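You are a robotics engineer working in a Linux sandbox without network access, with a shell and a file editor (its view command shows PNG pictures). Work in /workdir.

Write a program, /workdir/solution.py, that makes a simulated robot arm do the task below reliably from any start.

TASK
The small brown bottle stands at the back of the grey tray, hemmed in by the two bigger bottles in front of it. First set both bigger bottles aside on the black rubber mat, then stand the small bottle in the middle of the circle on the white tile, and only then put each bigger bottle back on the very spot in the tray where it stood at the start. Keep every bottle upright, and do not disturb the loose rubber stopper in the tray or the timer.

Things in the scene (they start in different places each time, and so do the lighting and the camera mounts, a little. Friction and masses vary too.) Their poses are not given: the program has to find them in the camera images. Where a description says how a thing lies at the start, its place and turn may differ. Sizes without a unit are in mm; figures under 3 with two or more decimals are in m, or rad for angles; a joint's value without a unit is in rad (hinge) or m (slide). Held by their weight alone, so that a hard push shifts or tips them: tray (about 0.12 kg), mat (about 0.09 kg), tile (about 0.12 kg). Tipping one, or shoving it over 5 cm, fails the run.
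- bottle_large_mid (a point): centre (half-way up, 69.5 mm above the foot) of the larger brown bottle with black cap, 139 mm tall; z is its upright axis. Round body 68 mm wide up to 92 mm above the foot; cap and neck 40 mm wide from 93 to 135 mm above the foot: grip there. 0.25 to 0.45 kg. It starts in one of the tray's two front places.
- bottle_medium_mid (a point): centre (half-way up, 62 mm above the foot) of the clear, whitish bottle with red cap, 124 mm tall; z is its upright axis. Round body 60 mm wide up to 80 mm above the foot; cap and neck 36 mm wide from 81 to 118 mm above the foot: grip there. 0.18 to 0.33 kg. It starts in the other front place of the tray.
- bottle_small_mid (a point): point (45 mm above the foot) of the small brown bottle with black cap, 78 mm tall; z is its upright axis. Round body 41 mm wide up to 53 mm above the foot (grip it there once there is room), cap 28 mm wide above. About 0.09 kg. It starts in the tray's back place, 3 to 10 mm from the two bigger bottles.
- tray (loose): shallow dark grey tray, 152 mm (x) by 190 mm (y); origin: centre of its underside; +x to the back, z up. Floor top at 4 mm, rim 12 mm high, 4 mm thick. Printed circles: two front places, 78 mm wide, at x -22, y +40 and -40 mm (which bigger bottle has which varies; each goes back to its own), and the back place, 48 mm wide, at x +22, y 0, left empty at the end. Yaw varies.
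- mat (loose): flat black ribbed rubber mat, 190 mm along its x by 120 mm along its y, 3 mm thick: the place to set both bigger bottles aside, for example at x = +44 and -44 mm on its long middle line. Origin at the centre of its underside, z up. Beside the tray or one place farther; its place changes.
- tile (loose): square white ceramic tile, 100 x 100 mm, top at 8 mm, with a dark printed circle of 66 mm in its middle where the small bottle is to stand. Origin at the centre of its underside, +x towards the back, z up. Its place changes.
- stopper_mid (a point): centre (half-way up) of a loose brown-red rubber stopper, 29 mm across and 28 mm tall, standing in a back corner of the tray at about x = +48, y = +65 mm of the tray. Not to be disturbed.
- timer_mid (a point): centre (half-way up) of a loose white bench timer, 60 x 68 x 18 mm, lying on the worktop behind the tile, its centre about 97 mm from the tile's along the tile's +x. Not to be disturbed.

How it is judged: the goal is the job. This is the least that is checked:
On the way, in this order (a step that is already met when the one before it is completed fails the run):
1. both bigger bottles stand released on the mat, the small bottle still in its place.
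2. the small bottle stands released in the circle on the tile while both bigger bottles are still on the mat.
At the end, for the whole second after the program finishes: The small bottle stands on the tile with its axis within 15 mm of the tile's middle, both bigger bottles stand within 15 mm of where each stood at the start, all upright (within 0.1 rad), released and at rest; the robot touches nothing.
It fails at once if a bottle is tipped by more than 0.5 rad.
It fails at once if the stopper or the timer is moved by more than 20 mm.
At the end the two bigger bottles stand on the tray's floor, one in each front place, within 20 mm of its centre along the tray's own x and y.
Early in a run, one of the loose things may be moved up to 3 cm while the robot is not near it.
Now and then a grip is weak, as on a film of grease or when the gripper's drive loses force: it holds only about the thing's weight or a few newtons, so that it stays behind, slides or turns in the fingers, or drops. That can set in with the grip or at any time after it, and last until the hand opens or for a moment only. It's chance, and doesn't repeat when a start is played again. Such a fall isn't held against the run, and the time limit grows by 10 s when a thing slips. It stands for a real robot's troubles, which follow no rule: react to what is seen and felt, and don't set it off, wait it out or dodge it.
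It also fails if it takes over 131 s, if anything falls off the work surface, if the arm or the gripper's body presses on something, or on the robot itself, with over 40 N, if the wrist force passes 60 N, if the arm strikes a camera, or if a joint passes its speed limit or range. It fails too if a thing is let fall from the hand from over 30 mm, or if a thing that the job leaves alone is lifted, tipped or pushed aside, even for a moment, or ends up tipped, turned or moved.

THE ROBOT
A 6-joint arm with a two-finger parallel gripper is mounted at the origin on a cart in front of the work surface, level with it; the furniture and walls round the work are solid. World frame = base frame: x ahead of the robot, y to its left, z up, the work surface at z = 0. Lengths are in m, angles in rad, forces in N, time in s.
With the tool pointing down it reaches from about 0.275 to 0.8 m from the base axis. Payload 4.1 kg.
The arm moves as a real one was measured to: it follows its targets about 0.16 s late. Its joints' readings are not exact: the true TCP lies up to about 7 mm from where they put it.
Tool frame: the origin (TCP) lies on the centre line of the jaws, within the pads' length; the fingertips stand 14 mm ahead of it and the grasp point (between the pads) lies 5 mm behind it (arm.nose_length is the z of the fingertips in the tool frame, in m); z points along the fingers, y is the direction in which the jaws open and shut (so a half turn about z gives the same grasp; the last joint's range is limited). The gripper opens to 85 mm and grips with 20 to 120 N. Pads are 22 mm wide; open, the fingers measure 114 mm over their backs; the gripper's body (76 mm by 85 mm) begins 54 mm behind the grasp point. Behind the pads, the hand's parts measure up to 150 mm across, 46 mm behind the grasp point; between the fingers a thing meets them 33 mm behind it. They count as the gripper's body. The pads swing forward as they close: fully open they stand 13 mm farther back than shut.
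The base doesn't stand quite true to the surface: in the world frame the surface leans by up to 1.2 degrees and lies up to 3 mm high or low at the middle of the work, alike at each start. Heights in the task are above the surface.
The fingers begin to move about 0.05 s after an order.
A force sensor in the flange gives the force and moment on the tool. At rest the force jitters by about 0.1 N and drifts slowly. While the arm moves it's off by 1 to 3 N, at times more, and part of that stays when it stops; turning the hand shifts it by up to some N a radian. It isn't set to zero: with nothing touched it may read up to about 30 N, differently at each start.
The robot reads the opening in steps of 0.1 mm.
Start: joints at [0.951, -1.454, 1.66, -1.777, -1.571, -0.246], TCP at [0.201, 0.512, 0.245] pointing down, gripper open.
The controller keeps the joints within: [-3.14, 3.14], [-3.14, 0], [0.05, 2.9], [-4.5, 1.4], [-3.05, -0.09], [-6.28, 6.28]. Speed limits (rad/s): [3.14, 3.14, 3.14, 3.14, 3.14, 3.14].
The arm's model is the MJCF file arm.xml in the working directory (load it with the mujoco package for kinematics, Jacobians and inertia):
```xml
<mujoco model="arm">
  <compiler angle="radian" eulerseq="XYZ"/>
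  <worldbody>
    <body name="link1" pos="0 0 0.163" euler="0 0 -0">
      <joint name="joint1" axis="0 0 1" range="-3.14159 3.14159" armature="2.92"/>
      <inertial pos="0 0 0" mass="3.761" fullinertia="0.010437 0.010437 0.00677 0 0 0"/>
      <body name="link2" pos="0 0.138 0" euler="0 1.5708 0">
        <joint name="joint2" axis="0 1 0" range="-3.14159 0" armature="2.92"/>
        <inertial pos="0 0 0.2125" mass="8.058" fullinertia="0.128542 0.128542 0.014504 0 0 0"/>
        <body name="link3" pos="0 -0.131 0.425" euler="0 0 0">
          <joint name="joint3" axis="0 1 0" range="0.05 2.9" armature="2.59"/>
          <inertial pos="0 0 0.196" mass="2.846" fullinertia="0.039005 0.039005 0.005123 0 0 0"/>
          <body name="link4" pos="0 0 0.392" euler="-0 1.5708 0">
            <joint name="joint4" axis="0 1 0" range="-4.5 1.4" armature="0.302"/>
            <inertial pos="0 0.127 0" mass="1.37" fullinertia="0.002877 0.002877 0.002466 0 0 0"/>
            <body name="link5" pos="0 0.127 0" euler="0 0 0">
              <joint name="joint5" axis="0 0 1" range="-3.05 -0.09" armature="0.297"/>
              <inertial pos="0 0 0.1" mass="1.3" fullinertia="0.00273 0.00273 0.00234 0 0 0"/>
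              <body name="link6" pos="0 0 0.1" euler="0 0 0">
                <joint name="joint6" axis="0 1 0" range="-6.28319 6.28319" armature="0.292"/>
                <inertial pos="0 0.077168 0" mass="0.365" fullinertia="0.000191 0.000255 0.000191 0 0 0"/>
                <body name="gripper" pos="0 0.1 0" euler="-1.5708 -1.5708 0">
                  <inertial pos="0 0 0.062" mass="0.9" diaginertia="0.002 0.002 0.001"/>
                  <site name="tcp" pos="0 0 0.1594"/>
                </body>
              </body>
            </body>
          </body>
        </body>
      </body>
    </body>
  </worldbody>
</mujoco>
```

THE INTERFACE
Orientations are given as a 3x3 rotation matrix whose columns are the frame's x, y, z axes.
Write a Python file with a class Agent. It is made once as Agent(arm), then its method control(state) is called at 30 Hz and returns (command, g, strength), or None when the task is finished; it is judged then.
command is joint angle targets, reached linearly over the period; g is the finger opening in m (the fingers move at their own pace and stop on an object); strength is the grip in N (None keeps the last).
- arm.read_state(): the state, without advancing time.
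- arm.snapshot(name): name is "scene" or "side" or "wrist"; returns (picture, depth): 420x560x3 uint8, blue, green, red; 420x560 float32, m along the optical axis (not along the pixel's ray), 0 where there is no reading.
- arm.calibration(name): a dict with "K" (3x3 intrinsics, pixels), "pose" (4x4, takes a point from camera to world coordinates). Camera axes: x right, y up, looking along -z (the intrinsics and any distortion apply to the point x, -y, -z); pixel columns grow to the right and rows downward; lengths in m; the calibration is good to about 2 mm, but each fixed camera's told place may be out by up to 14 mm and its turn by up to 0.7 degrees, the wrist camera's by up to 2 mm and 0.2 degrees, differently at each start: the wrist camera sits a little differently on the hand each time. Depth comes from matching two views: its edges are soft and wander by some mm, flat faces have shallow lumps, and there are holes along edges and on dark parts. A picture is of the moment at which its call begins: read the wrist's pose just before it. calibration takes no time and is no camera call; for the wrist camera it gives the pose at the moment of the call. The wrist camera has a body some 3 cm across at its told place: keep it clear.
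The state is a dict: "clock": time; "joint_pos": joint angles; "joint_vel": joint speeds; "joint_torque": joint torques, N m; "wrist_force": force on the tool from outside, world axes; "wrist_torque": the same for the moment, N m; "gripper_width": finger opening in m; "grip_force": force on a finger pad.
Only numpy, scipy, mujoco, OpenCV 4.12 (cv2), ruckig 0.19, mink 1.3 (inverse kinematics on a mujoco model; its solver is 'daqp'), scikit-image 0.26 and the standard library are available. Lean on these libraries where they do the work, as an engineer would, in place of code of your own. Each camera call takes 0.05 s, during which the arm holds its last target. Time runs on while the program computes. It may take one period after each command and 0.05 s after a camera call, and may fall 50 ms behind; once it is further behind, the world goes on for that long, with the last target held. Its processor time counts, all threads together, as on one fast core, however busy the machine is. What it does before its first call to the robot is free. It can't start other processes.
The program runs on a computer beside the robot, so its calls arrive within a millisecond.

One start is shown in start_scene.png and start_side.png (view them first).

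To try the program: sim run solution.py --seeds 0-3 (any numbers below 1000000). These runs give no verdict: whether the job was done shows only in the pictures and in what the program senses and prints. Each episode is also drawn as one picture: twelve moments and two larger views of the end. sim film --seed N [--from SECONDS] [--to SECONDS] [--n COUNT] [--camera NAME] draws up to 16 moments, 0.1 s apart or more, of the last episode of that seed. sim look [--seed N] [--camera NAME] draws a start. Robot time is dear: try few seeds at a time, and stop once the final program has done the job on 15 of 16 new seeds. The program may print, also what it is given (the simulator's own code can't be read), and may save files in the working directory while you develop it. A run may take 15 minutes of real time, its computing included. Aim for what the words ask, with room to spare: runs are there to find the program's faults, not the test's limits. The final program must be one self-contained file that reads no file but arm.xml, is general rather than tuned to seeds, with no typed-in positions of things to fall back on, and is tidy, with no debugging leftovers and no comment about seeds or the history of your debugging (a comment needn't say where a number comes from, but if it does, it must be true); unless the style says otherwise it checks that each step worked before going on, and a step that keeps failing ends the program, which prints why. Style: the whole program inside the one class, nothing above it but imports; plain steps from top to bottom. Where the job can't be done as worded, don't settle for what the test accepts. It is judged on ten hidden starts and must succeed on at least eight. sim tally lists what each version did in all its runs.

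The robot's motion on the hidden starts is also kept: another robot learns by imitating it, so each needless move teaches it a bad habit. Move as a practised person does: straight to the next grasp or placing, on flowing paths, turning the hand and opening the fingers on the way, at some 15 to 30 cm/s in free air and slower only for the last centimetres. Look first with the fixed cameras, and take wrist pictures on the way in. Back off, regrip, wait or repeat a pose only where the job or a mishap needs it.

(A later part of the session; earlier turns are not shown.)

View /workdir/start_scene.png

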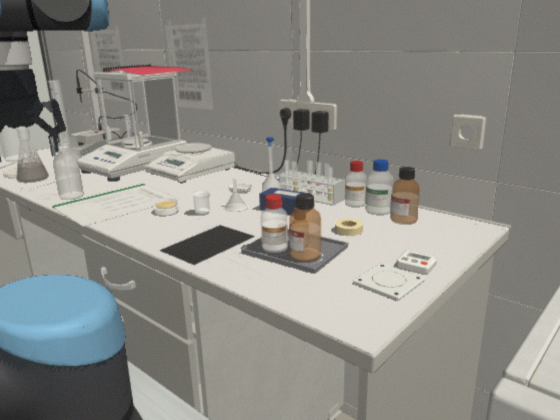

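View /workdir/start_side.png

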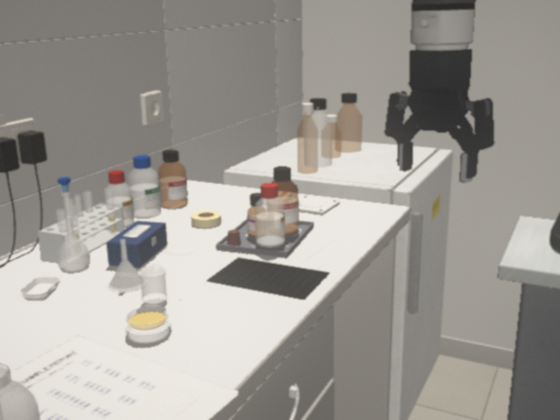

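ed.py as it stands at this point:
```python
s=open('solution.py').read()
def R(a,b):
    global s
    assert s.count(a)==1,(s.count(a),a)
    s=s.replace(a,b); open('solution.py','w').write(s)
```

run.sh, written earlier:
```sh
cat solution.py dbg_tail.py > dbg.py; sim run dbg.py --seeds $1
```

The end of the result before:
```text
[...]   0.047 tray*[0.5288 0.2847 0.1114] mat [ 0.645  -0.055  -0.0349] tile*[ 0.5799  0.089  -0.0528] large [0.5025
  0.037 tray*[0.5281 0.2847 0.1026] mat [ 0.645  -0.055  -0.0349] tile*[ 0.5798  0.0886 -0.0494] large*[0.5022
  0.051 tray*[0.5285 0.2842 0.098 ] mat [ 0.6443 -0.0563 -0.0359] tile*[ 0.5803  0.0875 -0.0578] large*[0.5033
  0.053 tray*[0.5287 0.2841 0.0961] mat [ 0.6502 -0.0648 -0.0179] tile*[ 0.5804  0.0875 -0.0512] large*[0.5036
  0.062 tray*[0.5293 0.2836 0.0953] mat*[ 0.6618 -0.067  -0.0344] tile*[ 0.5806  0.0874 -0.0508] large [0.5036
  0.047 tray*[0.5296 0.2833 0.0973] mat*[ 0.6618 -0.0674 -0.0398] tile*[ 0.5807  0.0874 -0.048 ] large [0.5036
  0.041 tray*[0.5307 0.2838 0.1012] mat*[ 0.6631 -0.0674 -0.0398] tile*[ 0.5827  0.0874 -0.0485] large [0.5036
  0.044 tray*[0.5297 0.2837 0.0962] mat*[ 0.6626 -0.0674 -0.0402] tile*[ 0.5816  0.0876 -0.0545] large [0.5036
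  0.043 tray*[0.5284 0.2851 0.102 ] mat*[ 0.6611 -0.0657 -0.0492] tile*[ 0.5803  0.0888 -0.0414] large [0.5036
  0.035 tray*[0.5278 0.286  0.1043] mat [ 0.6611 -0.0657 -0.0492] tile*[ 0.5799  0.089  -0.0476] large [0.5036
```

```bash
cd /workdir; python - <<'E'
from ed import R
R("        inside = ndimage.mean(self.covers(name, grid, 0.01), patches","        leeway = 0.06 if name == \"tile\" else 0.01  # only the mat and the tray's floor are alike\n        inside = ndimage.mean(self.covers(name, grid, leeway), patches")
E
rm logs/*; sh run.sh 106-109 | grep -v "stands\|drawn"; python an.py | cut -c1-260
```

```text
seed 106: ran (27.71 s, 0.42 s of it while the program computed)
  peaks (forces smoothed over 0.04 s; joint_speed as a share of its limit): {'wrist_N': 6.25, 'joint_speed': 0.41}
  printed:
          home large [-0.0218  0.0409] tray seen 2.875
          home medium [-0.0215 -0.039 ] tray seen 7.2583
          abs miss mm medium 1.1
          abs miss mm large 0.6
     26.2 s: done
    log logs/0341.pkl
seed 107: ran (34.43 s, 0.69 s of it while the program computed)
  peaks (forces smoothed over 0.04 s; joint_speed as a share of its limit): {'wrist_N': 4.63, 'joint_speed': 0.45}
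  printed:
          home medium [-0.0215  0.0405] tray seen 3.15
          home large [-0.0216 -0.0394] tray seen 9.3833
          abs miss mm large 1.9
          abs miss mm medium 0.6
     32.7 s: done
    log logs/0473.pkl
seed 108: ran (33.59 s, 0.61 s of it while the program computed)
  peaks (forces smoothed over 0.04 s; joint_speed as a share of its limit): {'wrist_N': 5.48, 'joint_speed': 0.24}
  printed:
          home medium [-0.0217  0.0404] tray seen 2.975
          home large [-0.0211 -0.0389] tray seen 9.075
          abs miss mm large 0.3
          abs miss mm medium 1.1
     31.9 s: done
    log logs/3264.pkl
seed 109: ran (29.01 s, 0.49 s of it while the program computed)
  peaks (forces smoothed over 0.04 s; joint_speed as a share of its limit): {'wrist_N': 4.35, 'joint_speed': 0.32}
  printed:
          home large [-0.0214  0.0406] tray seen 3.2083
          home medium [-0.022  -0.0397] tray seen 7.725
          abs miss mm medium 2.2
          abs miss mm large 0.4
     27.4 s: done
    log logs/1762.pkl
4 run
logs/0341.pkl 65 pics
   Fmax 12.56 [1.1 0.3 6.8] None w 0.039624 min grip 30.02189040184021 max slide 0.0004 dtmax 0.083
   gaps {'lm': (17, np.float64(15.7)), 'ml': (160, np.float64(22.9)), 'ms': (7, np.float64(7.2)), 'sl': (119, np.float64(105.0)), 'sm': (115, np.float64(38.7)), 'ls': (138, np.float64(138.2))}
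    ____146777777778787644321____1233455553321___135456777644321____12334555554321____1444677755421____123335555555555555543321____1455677754431____122345555543311___144466777544311____223455553321____24321
logs/0473.pkl 74 pics
   jump mat 1.8 5.1 [-11.3 -22.1 -10.3]
   Fmax 12.07 [-0.1 -1.3 -5.3] large w 0.038792 min grip 30.169798135757446 max slide 0.0003 dtmax 0.083
   gaps {'ms': (6, np.float64(6.1)), 'ls': (3, np.float64(3.2)), 'lm': (16, np.float64(-9.8)), 'sm': (351, np.float64(78.0)), 'sl': (350, np.float64(105.4)), 'ml': (25, np.float64(2.5))}
    ____13677777777777777754421____123345555554345554321____24446777777777744421____123345555555555555553321____35446777777776555321____1233455555555533311___1466677744421____12334555555555555554321____24446777777777754431____123345555555555554321____24321
logs/1762.pkl 65 pics
   jump mat 3.2 4.2 [-13.9  -5.9  -0.8]
   Fmax 24.36 [-1.8  3.1  3.7] large w 0.038792 min grip 29.87637162208557 max slide 0.0004 dtmax 0.083
   gaps {'lm': (16, np.float64(16.3)), 'ml': (177, np.float64(21.6)), 'ms': (7, np.float64(7.3)), 'sm': (139, np.float64(38.1)), 'sl': (174, np.float64(115.1)), 'ls': (157, np.float64(156.8))}
    ____257777777777777887534321____1233556553321____254467777544321____123455555554321____24446777655421____1233355555555555555533321___145556777534311___1223455555543221___144466777644421____12334555543321___24321
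logs/3264.pkl 73 pics
   jump mat 1.6 4.9 [-18.4  -8.4  -4. ]
   Fmax 16.31 [-0.3 -1.   6.3] None w 0.039728 min grip 29.976118505001068 max slide 0.0003 dtmax 0.083
   gaps {'lm': (15, np.float64(-23.2)), 'ls': (3, np.float64(3.0)), 'sm': (346, np.float64(125.7)), 'sl': (334, np.float64(130.8)), 'ms': (130, np.float64(20.7)), 'ml': (26, np.float64(3.8))}
    ____1467777777787777544321____12345555555555554321____25446777777777544321____12334555555555555543321___13545777777777645421____12333555555533321___13656677644421____12334555555555555543221___14545777777778754431____122345555555555553221____34321
```

```bash
cd /workdir; sed -i 's/^        if h:$/        if h:\n            feet[h]=m[:3]/' an.py; python an.py | grep gaps | sed 's/np.float64//g'; sim run solution.py --seeds 200-207 | grep -v drawn
```

```text
   gaps {'lm': (17, (15.7)), 'ml': (160, (22.9)), 'ms': (7, (7.2)), 'sl': (119, (105.0)), 'sm': (115, (38.7)), 'ls': (138, (138.2))}
   gaps {'ms': (6, (6.1)), 'ls': (3, (3.2)), 'lm': (375, (22.7)), 'sm': (351, (78.0)), 'sl': (350, (105.4)), 'ml': (374, (16.6))}
   gaps {'lm': (16, (16.3)), 'ml': (177, (21.6)), 'ms': (7, (7.3)), 'sm': (139, (38.1)), 'sl': (174, (115.1)), 'ls': (157, (156.8))}
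   gaps {'lm': (367, (22.7)), 'ls': (3, (3.0)), 'sm': (346, (125.7)), 'sl': (334, (130.8)), 'ms': (130, (20.7)), 'ml': (368, (16.3))}
seed 200: ran (28.07 s, 0.23 s of it while the program computed)
  peaks (forces smoothed over 0.04 s; joint_speed as a share of its limit): {'wrist_N': 4.71, 'joint_speed': 0.19}
  printed:
      5.5 s: the medium bottle stands 0.4 mm from its spot on the mat
     10.7 s: the large bottle stands 0.4 mm from its spot on the mat
     15.6 s: the small bottle stands 0.5 mm from its spot on the tile
     21.3 s: the large bottle stands 0.6 mm from its spot on the tray
     25.9 s: the medium bottle stands 0.4 mm from its spot on the tray
     26.8 s: done
seed 201: ran (35.28 s, 0.23 s of it while the program computed)
  peaks (forces smoothed over 0.04 s; joint_speed as a share of its limit): {'wrist_N': 4.19, 'joint_speed': 0.19}
  printed:
      6.1 s: the medium bottle stands 0.7 mm from its spot on the mat
     13.5 s: the large bottle stands 0.3 mm from its spot on the mat
     19.7 s: the small bottle stands 0.7 mm from its spot on the tile
     26.0 s: the large bottle stands 0.2 mm from its spot on the tray
     33.1 s: the medium bottle stands 0.4 mm from its spot on the tray
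     34.0 s: done
seed 202: ran (34.66 s, 0.23 s of it while the program computed)
  peaks (forces smoothed over 0.04 s; joint_speed as a share of its limit): {'wrist_N': 5.2, 'joint_speed': 0.2}
  printed:
      6.0 s: the medium bottle stands 0.7 mm from its spot on the mat
     13.3 s: the large bottle stands 0.9 mm from its spot on the mat
     19.4 s: the small bottle stands 1.2 mm from its spot on the tile
     25.7 s: the large bottle stands 0.3 mm from its spot on the tray
     32.5 s: the medium bottle stands 0.7 mm from its spot on the tray
     33.4 s: done
seed 203: ran (34.26 s, 0.23 s of it while the program computed)
  peaks (forces smoothed over 0.04 s; joint_speed as a share of its limit): {'wrist_N': 4.6, 'joint_speed': 0.18}
  printed:
      6.2 s: the large bottle stands 0.8 mm from its spot on the mat
     13.3 s: the medium bottle stands 0.0 mm from its spot on the mat
     19.0 s: the small bottle stands 0.5 mm from its spot on the tile
     25.2 s: the medium bottle stands 0.9 mm from its spot on the tray
     32.1 s: the large bottle stands 0.7 mm from its spot on the tray
     33.0 s: done
seed 204: ran (28.57 s, 0.23 s of it while the program computed)
  peaks (forces smoothed over 0.04 s; joint_speed as a share of its limit): {'wrist_N': 5.21, 'joint_speed': 0.41}
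  printed:
      5.3 s: the medium bottle stands 0.7 mm from its spot on the mat
     10.7 s: the large bottle stands 0.7 mm from its spot on the mat
     16.6 s: the small bottle stands 1.2 mm from its spot on the tile
     21.4 s: the large bottle stands 0.4 mm from its spot on the tray
     26.4 s: the medium bottle stands 0.2 mm from its spot on the tray
     27.3 s: done
seed 205: ran (30.07 s, 0.23 s of it while the program computed)
  peaks (forces smoothed over 0.04 s; joint_speed as a share of its limit): {'wrist_N': 5.44, 'joint_speed': 0.39}
  printed:
      6.0 s: the medium bottle stands 1.0 mm from its spot on the mat
     11.5 s: the large bottle stands 0.6 mm from its spot on the mat
     17.8 s: the small bottle stands 1.1 mm from its spot on the tile
     22.9 s: the large bottle stands 0.3 mm from its spot on the tray
     27.9 s: the medium bottle stands 1.0 mm from its spot on the tray
     28.8 s: done
seed 206: ran (31.02 s, 0.23 s of it while the program computed)
  peaks (forces smoothed over 0.04 s; joint_speed as a share of its limit): {'wrist_N': 4.24, 'joint_speed': 0.19}
  printed:
      5.3 s: the large bottle stands 0.9 mm from its spot on the mat
     10.2 s: the medium bottle stands 0.3 mm from its spot on the mat
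     13.6 s: small bottle: the grip lost its force
     15.2 s: the small bottle stands 363.1 mm from its spot on the tile
     19.5 s: the small bottle stands 1.2 mm from its spot on the tile
     24.3 s: the medium bottle stands 0.6 mm from its spot on the tray
     28.8 s: the large bottle stands 1.0 mm from its spot on the tray
     29.7 s: done
seed 207: ran (34.59 s, 0.24 s of it while the program computed)
  peaks (forces smoothed over 0.04 s; joint_speed as a share of its limit): {'wrist_N': 5.02, 'joint_speed': 0.25}
  printed:
      7.2 s: the large bottle stands 0.8 mm from its spot on the mat
     14.1 s: the medium bottle stands 0.2 mm from its spot on the mat
     19.9 s: the small bottle stands 1.6 mm from its spot on the tile
     25.8 s: the medium bottle stands 1.2 mm from its spot on the tray
     32.4 s: the large bottle stands 1.3 mm from its spot on the tray
     33.3 s: done
8 run
```

```bash
cd /workdir; sim run solution.py --seeds 208-215 | grep -v drawn; sim tally solution.py; ls -t pics | head -16
```

```text
seed 208: ran (34.33 s, 0.23 s of it while the program computed)
  peaks (forces smoothed over 0.04 s; joint_speed as a share of its limit): {'wrist_N': 4.97, 'joint_speed': 0.21}
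  printed:
      6.3 s: the medium bottle stands 0.5 mm from its spot on the mat
     13.3 s: the large bottle stands 0.6 mm from its spot on the mat
     19.3 s: the small bottle stands 1.0 mm from its spot on the tile
     25.4 s: the large bottle stands 0.2 mm from its spot on the tray
     32.1 s: the medium bottle stands 0.6 mm from its spot on the tray
     33.0 s: done
seed 209: ran (34.2 s, 0.23 s of it while the program computed)
  peaks (forces smoothed over 0.04 s; joint_speed as a share of its limit): {'wrist_N': 4.05, 'joint_speed': 0.22}
  printed:
      7.0 s: the medium bottle stands 0.3 mm from its spot on the mat
     13.7 s: the large bottle stands 0.5 mm from its spot on the mat
     19.7 s: the small bottle stands 1.0 mm from its spot on the tile
     25.5 s: the large bottle stands 0.5 mm from its spot on the tray
     32.0 s: the medium bottle stands 0.6 mm from its spot on the tray
     32.9 s: done
seed 210: ran (29.72 s, 0.23 s of it while the program computed)
  peaks (forces smoothed over 0.04 s; joint_speed as a share of its limit): {'wrist_N': 4.14, 'joint_speed': 0.24}
  printed:
      5.3 s: the large bottle stands 0.8 mm from its spot on the mat
     10.6 s: the medium bottle stands 0.4 mm from its spot on the mat
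     17.3 s: the small bottle stands 1.2 mm from its spot on the tile
     22.4 s: the medium bottle stands 0.2 mm from its spot on the tray
     27.5 s: the large bottle stands 0.3 mm from its spot on the tray
     28.4 s: done
seed 211: ran (29.35 s, 0.32 s of it while the program computed)
  peaks (forces smoothed over 0.04 s; joint_speed as a share of its limit): {'wrist_N': 5.83, 'joint_speed': 0.19}
  printed:
      5.8 s: the large bottle stands 0.7 mm from its spot on the mat
     11.1 s: the medium bottle stands 0.7 mm from its spot on the mat
     16.3 s: the small bottle stands 0.3 mm from its spot on the tile
     22.3 s: the medium bottle stands 0.4 mm from its spot on the tray
     27.2 s: the large bottle stands 0.6 mm from its spot on the tray
     28.1 s: done
seed 212: ran (31.16 s, 0.23 s of it while the program computed)
  peaks (forces smoothed over 0.04 s; joint_speed as a share of its limit): {'wrist_N': 3.83, 'joint_speed': 0.26}
  printed:
      5.8 s: the medium bottle stands 1.0 mm from its spot on the mat
     12.1 s: the large bottle stands 0.6 mm from its spot on the mat
     17.6 s: the small bottle stands 2.3 mm from its spot on the tile
     23.2 s: the large bottle stands 0.3 mm from its spot on the tray
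     29.0 s: the medium bottle stands 0.3 mm from its spot on the tray
     29.9 s: done
seed 213: ran (27.91 s, 0.23 s of it while the program computed)
  peaks (forces smoothed over 0.04 s; joint_speed as a share of its limit): {'wrist_N': 5.25, 'joint_speed': 0.41}
  printed:
      5.8 s: the large bottle stands 0.9 mm from its spot on the mat
     10.6 s: the medium bottle stands 0.1 mm from its spot on the mat
     16.5 s: the small bottle stands 1.3 mm from its spot on the tile
     21.2 s: the medium bottle stands 0.5 mm from its spot on the tray
     25.7 s: the large bottle stands 1.1 mm from its spot on the tray
     26.6 s: done
seed 214: ran (33.46 s, 0.23 s of it while the program computed)
  peaks (forces smoothed over 0.04 s; joint_speed as a share of its limit): {'wrist_N': 5.33, 'joint_speed': 0.28}
  printed:
      6.8 s: the large bottle stands 0.9 mm from its spot on the mat
     13.4 s: the medium bottle stands 0.2 mm from its spot on the mat
     19.1 s: the small bottle stands 0.7 mm from its spot on the tile
     25.0 s: the medium bottle stands 0.6 mm from its spot on the tray
     31.3 s: the large bottle stands 1.2 mm from its spot on the tray
     32.2 s: done
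seed 215: ran (31.72 s, 0.23 s of it while the program computed)
  peaks (forces smoothed over 0.04 s; joint_speed as a share of its limit): {'wrist_N': 3.61, 'joint_speed': 0.18}
  printed:
      5.8 s: the medium bottle stands 0.5 mm from its spot on the mat
     11.0 s: the large bottle stands 0.7 mm from its spot on the mat
     14.0 s: small bottle: the grip lost its force
     15.4 s: the small bottle stands 250.8 mm from its spot on the tile
     18.8 s: the small bottle stands 0.6 mm from its spot on the tile
     24.7 s: the large bottle stands 0.9 mm from its spot on the tray
     29.5 s: the medium bottle stands 0.4 mm from its spot on the tray
     30.4 s: done
8 run
version 1, grab.py: 8 runs, on seeds 0-7; peak wrist force 0 N, highest fall 0 mm, largest shift of a thing to be left alone 0 mm
version 2, fly.py: 1 runs, on seeds 1; peak wrist force 1 N, highest fall 0 mm, largest shift of a thing to be left alone 0 mm
version 3, dbg.py: 1 runs, on seeds 1; peak wrist force 6 N, highest fall 0 mm, largest shift of a thing to be left alone 9 mm
version 4, dbg.py: 4 runs, on seeds 2-5; peak wrist force 7 N, highest fall 0 mm, largest shift of a thing to be left alone 7 mm
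version 5, dbg.py: 8 runs, on seeds 6-13; peak wrist force 12 N, highest fall 0 mm, largest shift of a thing to be left alone 5 mm
version 6, inj.py: 4 runs, on seeds 14-17; peak wrist force 60 N, highest fall 627 mm, largest shift of a thing to be left alone 1113 mm
version 7, inj.py: 4 runs, on seeds 18-21; peak wrist force 61 N, highest fall 16 mm, largest shift of a thing to be left alone 265 mm
version 8, inj.py: 2 runs, on seeds 18-19; peak wrist force 65 N, highest fall 0 mm, largest shift of a thing to be left alone 4 mm
version 9, solution.py: 8 runs, on seeds 100-107; peak wrist force 61 N, highest fall 0 mm, largest shift of a thing to be left alone 156 mm
version 10, dbg.py: 1 runs, on seeds 106; peak wrist force 58 N, highest fall 0 mm, largest shift of a thing to be left alone 156 mm
version 11, dbg.py: 4 runs, on seeds 106-109; peak wrist force 6 N, highest fall 0 mm, largest shift of a thing to be left alone 1 mm
version 12, solution.py as it stands: 16 runs, on seeds 200-215; peak wrist force 6 N, highest fall 0 mm, largest shift of a thing to be left alone 2 mm
film_61_215.png
film_61_214.png
film_61_213.png
film_61_212.png
film_61_211.png
film_61_210.png
film_61_209.png
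film_61_208.png
film_53_207.png
film_53_206.png
film_53_205.png
film_53_204.png
film_53_203.png
film_53_202.png
film_53_201.png
film_53_200.png
```

```bash
cd /workdir; python - <<'E'
import cv2,glob,numpy as np
fs=sorted(glob.glob('pics/film_*_2[01][0-9].png'),key=lambda f:f[-7:])
t=[]
for f in fs:
    i=cv2.imread(f); a=np.hstack([cv2.resize(i[675:,:600],(280,210)),cv2.resize(i[450:675,900:][70:205,80:290],(280,210))]); cv2.putText(a,f[-7:-4],(285,25),0,.7,(0,0,255),2); t.append(a)
cv2.imwrite('w.png',np.vstack([np.hstack(t[i:i+4]) for i in range(0,16,4)]))
E
sim film --seed 206 --from 13.1 --to 16.1 --n 16 --camera wrist
mkdir -p dev; mv grab.py fly.py fly.pkl dbg*.py inj*.py t[1-5].py v*.py an.py off.py show.py ed.py run.sh data logs o1.png o2.png d.png *_all.png dev/; rm -rf __pycache__; grep -n -i "seed\|debug\|pickle\|open(" solution.py; ls
```

View /workdir/w.png

View /workdir/pics/part_8_206.png

```text
picture: /workdir/pics/part_8_206.png
arm.xml
dev
pics
solution.py
start_scene.png
start_side.png
w.png
```

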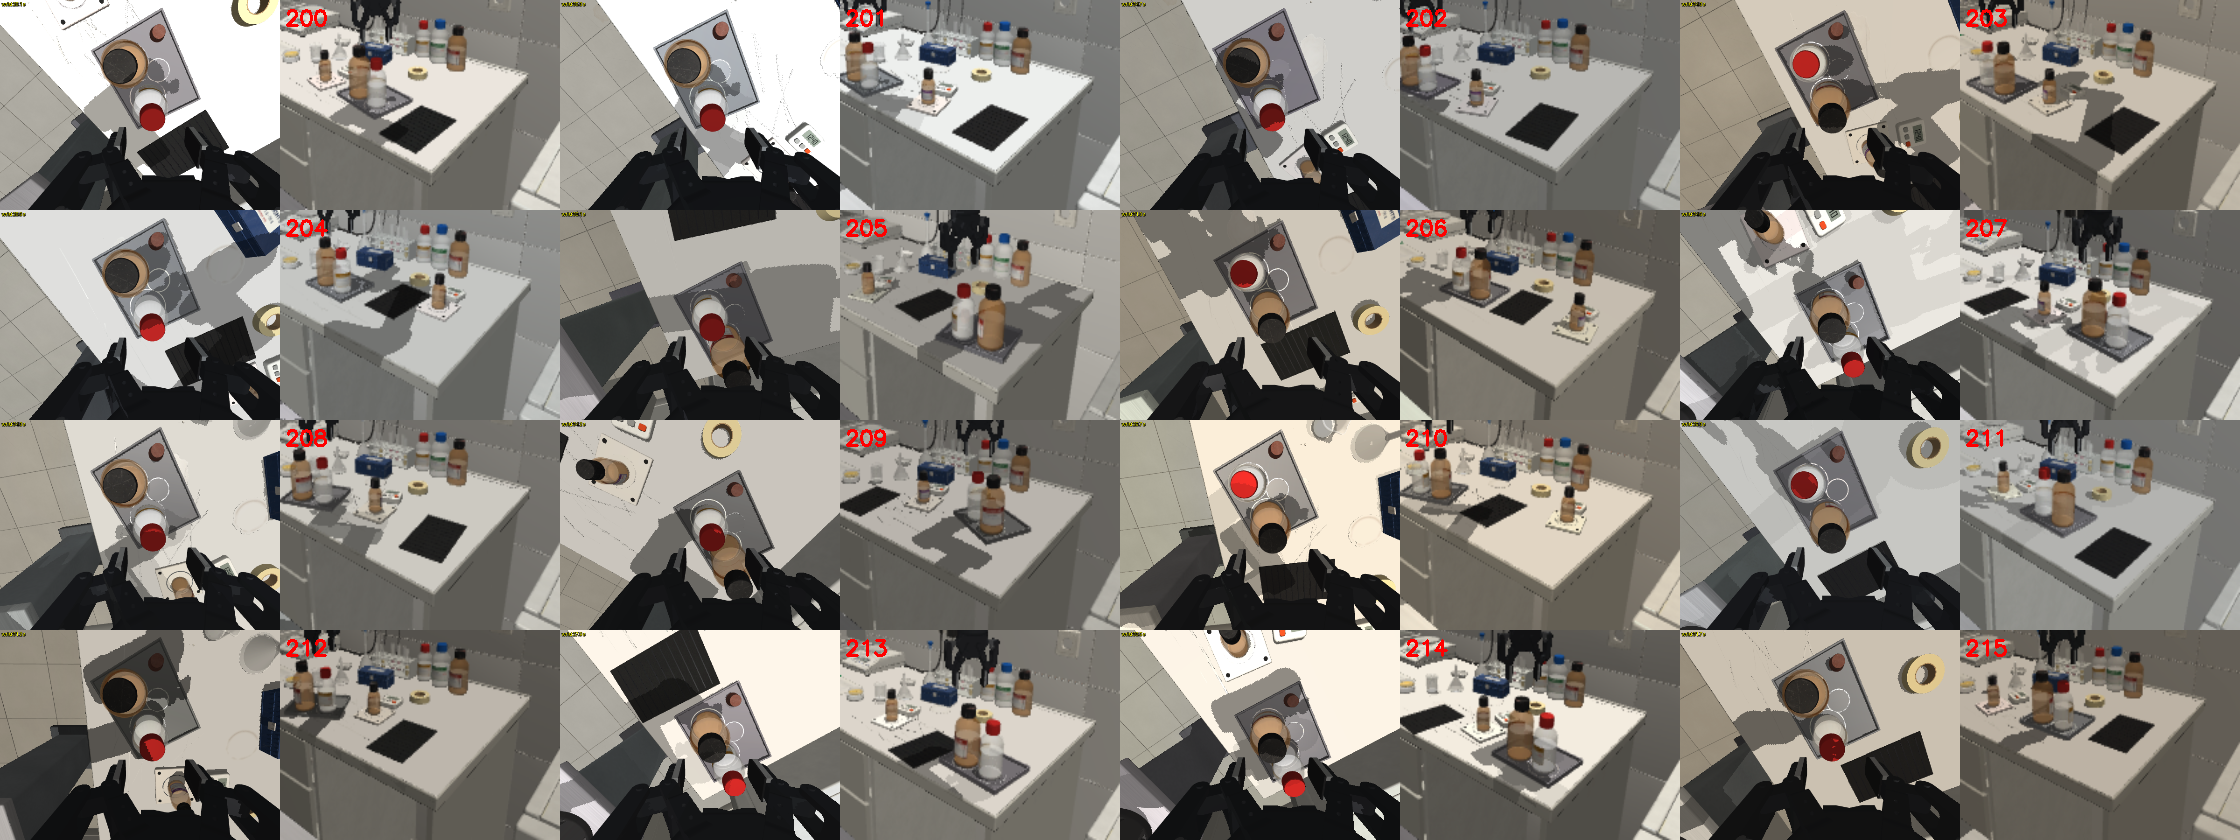

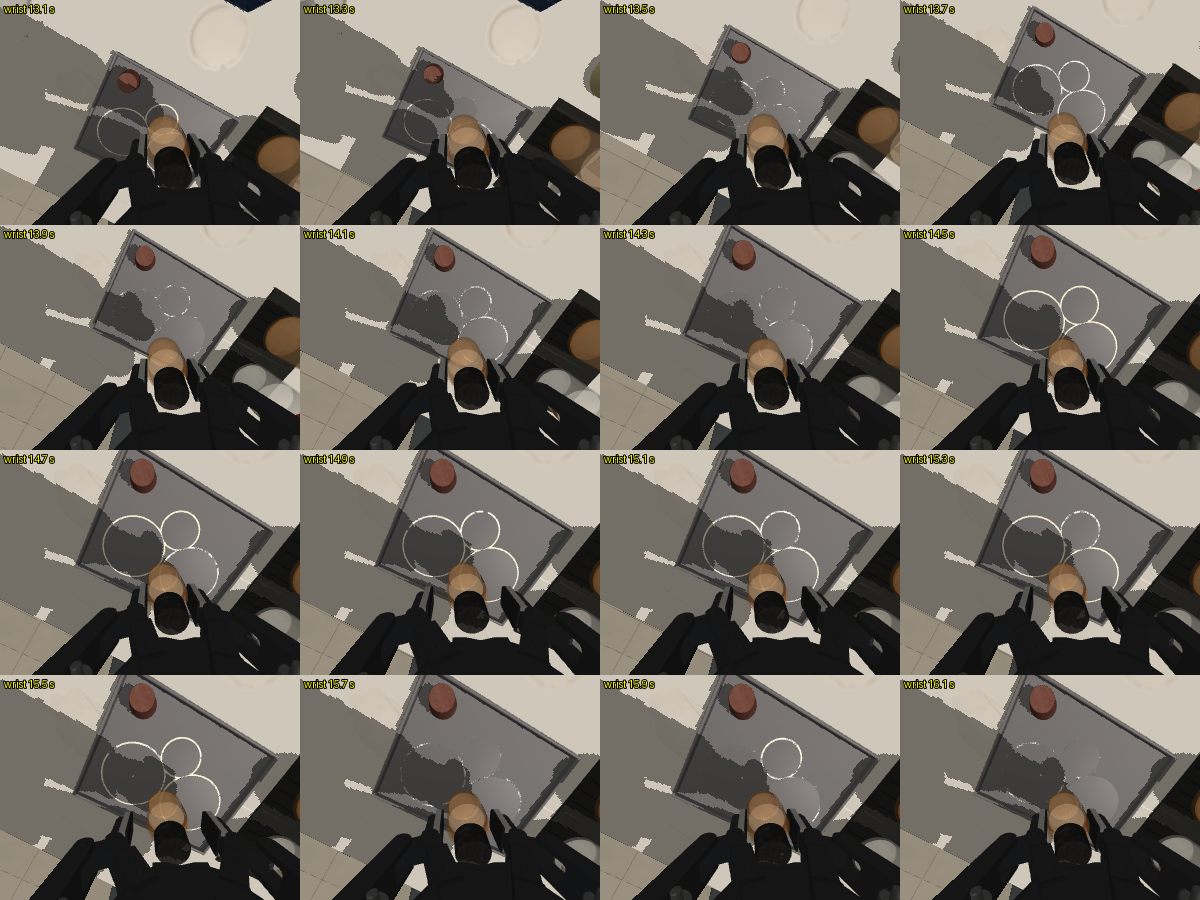

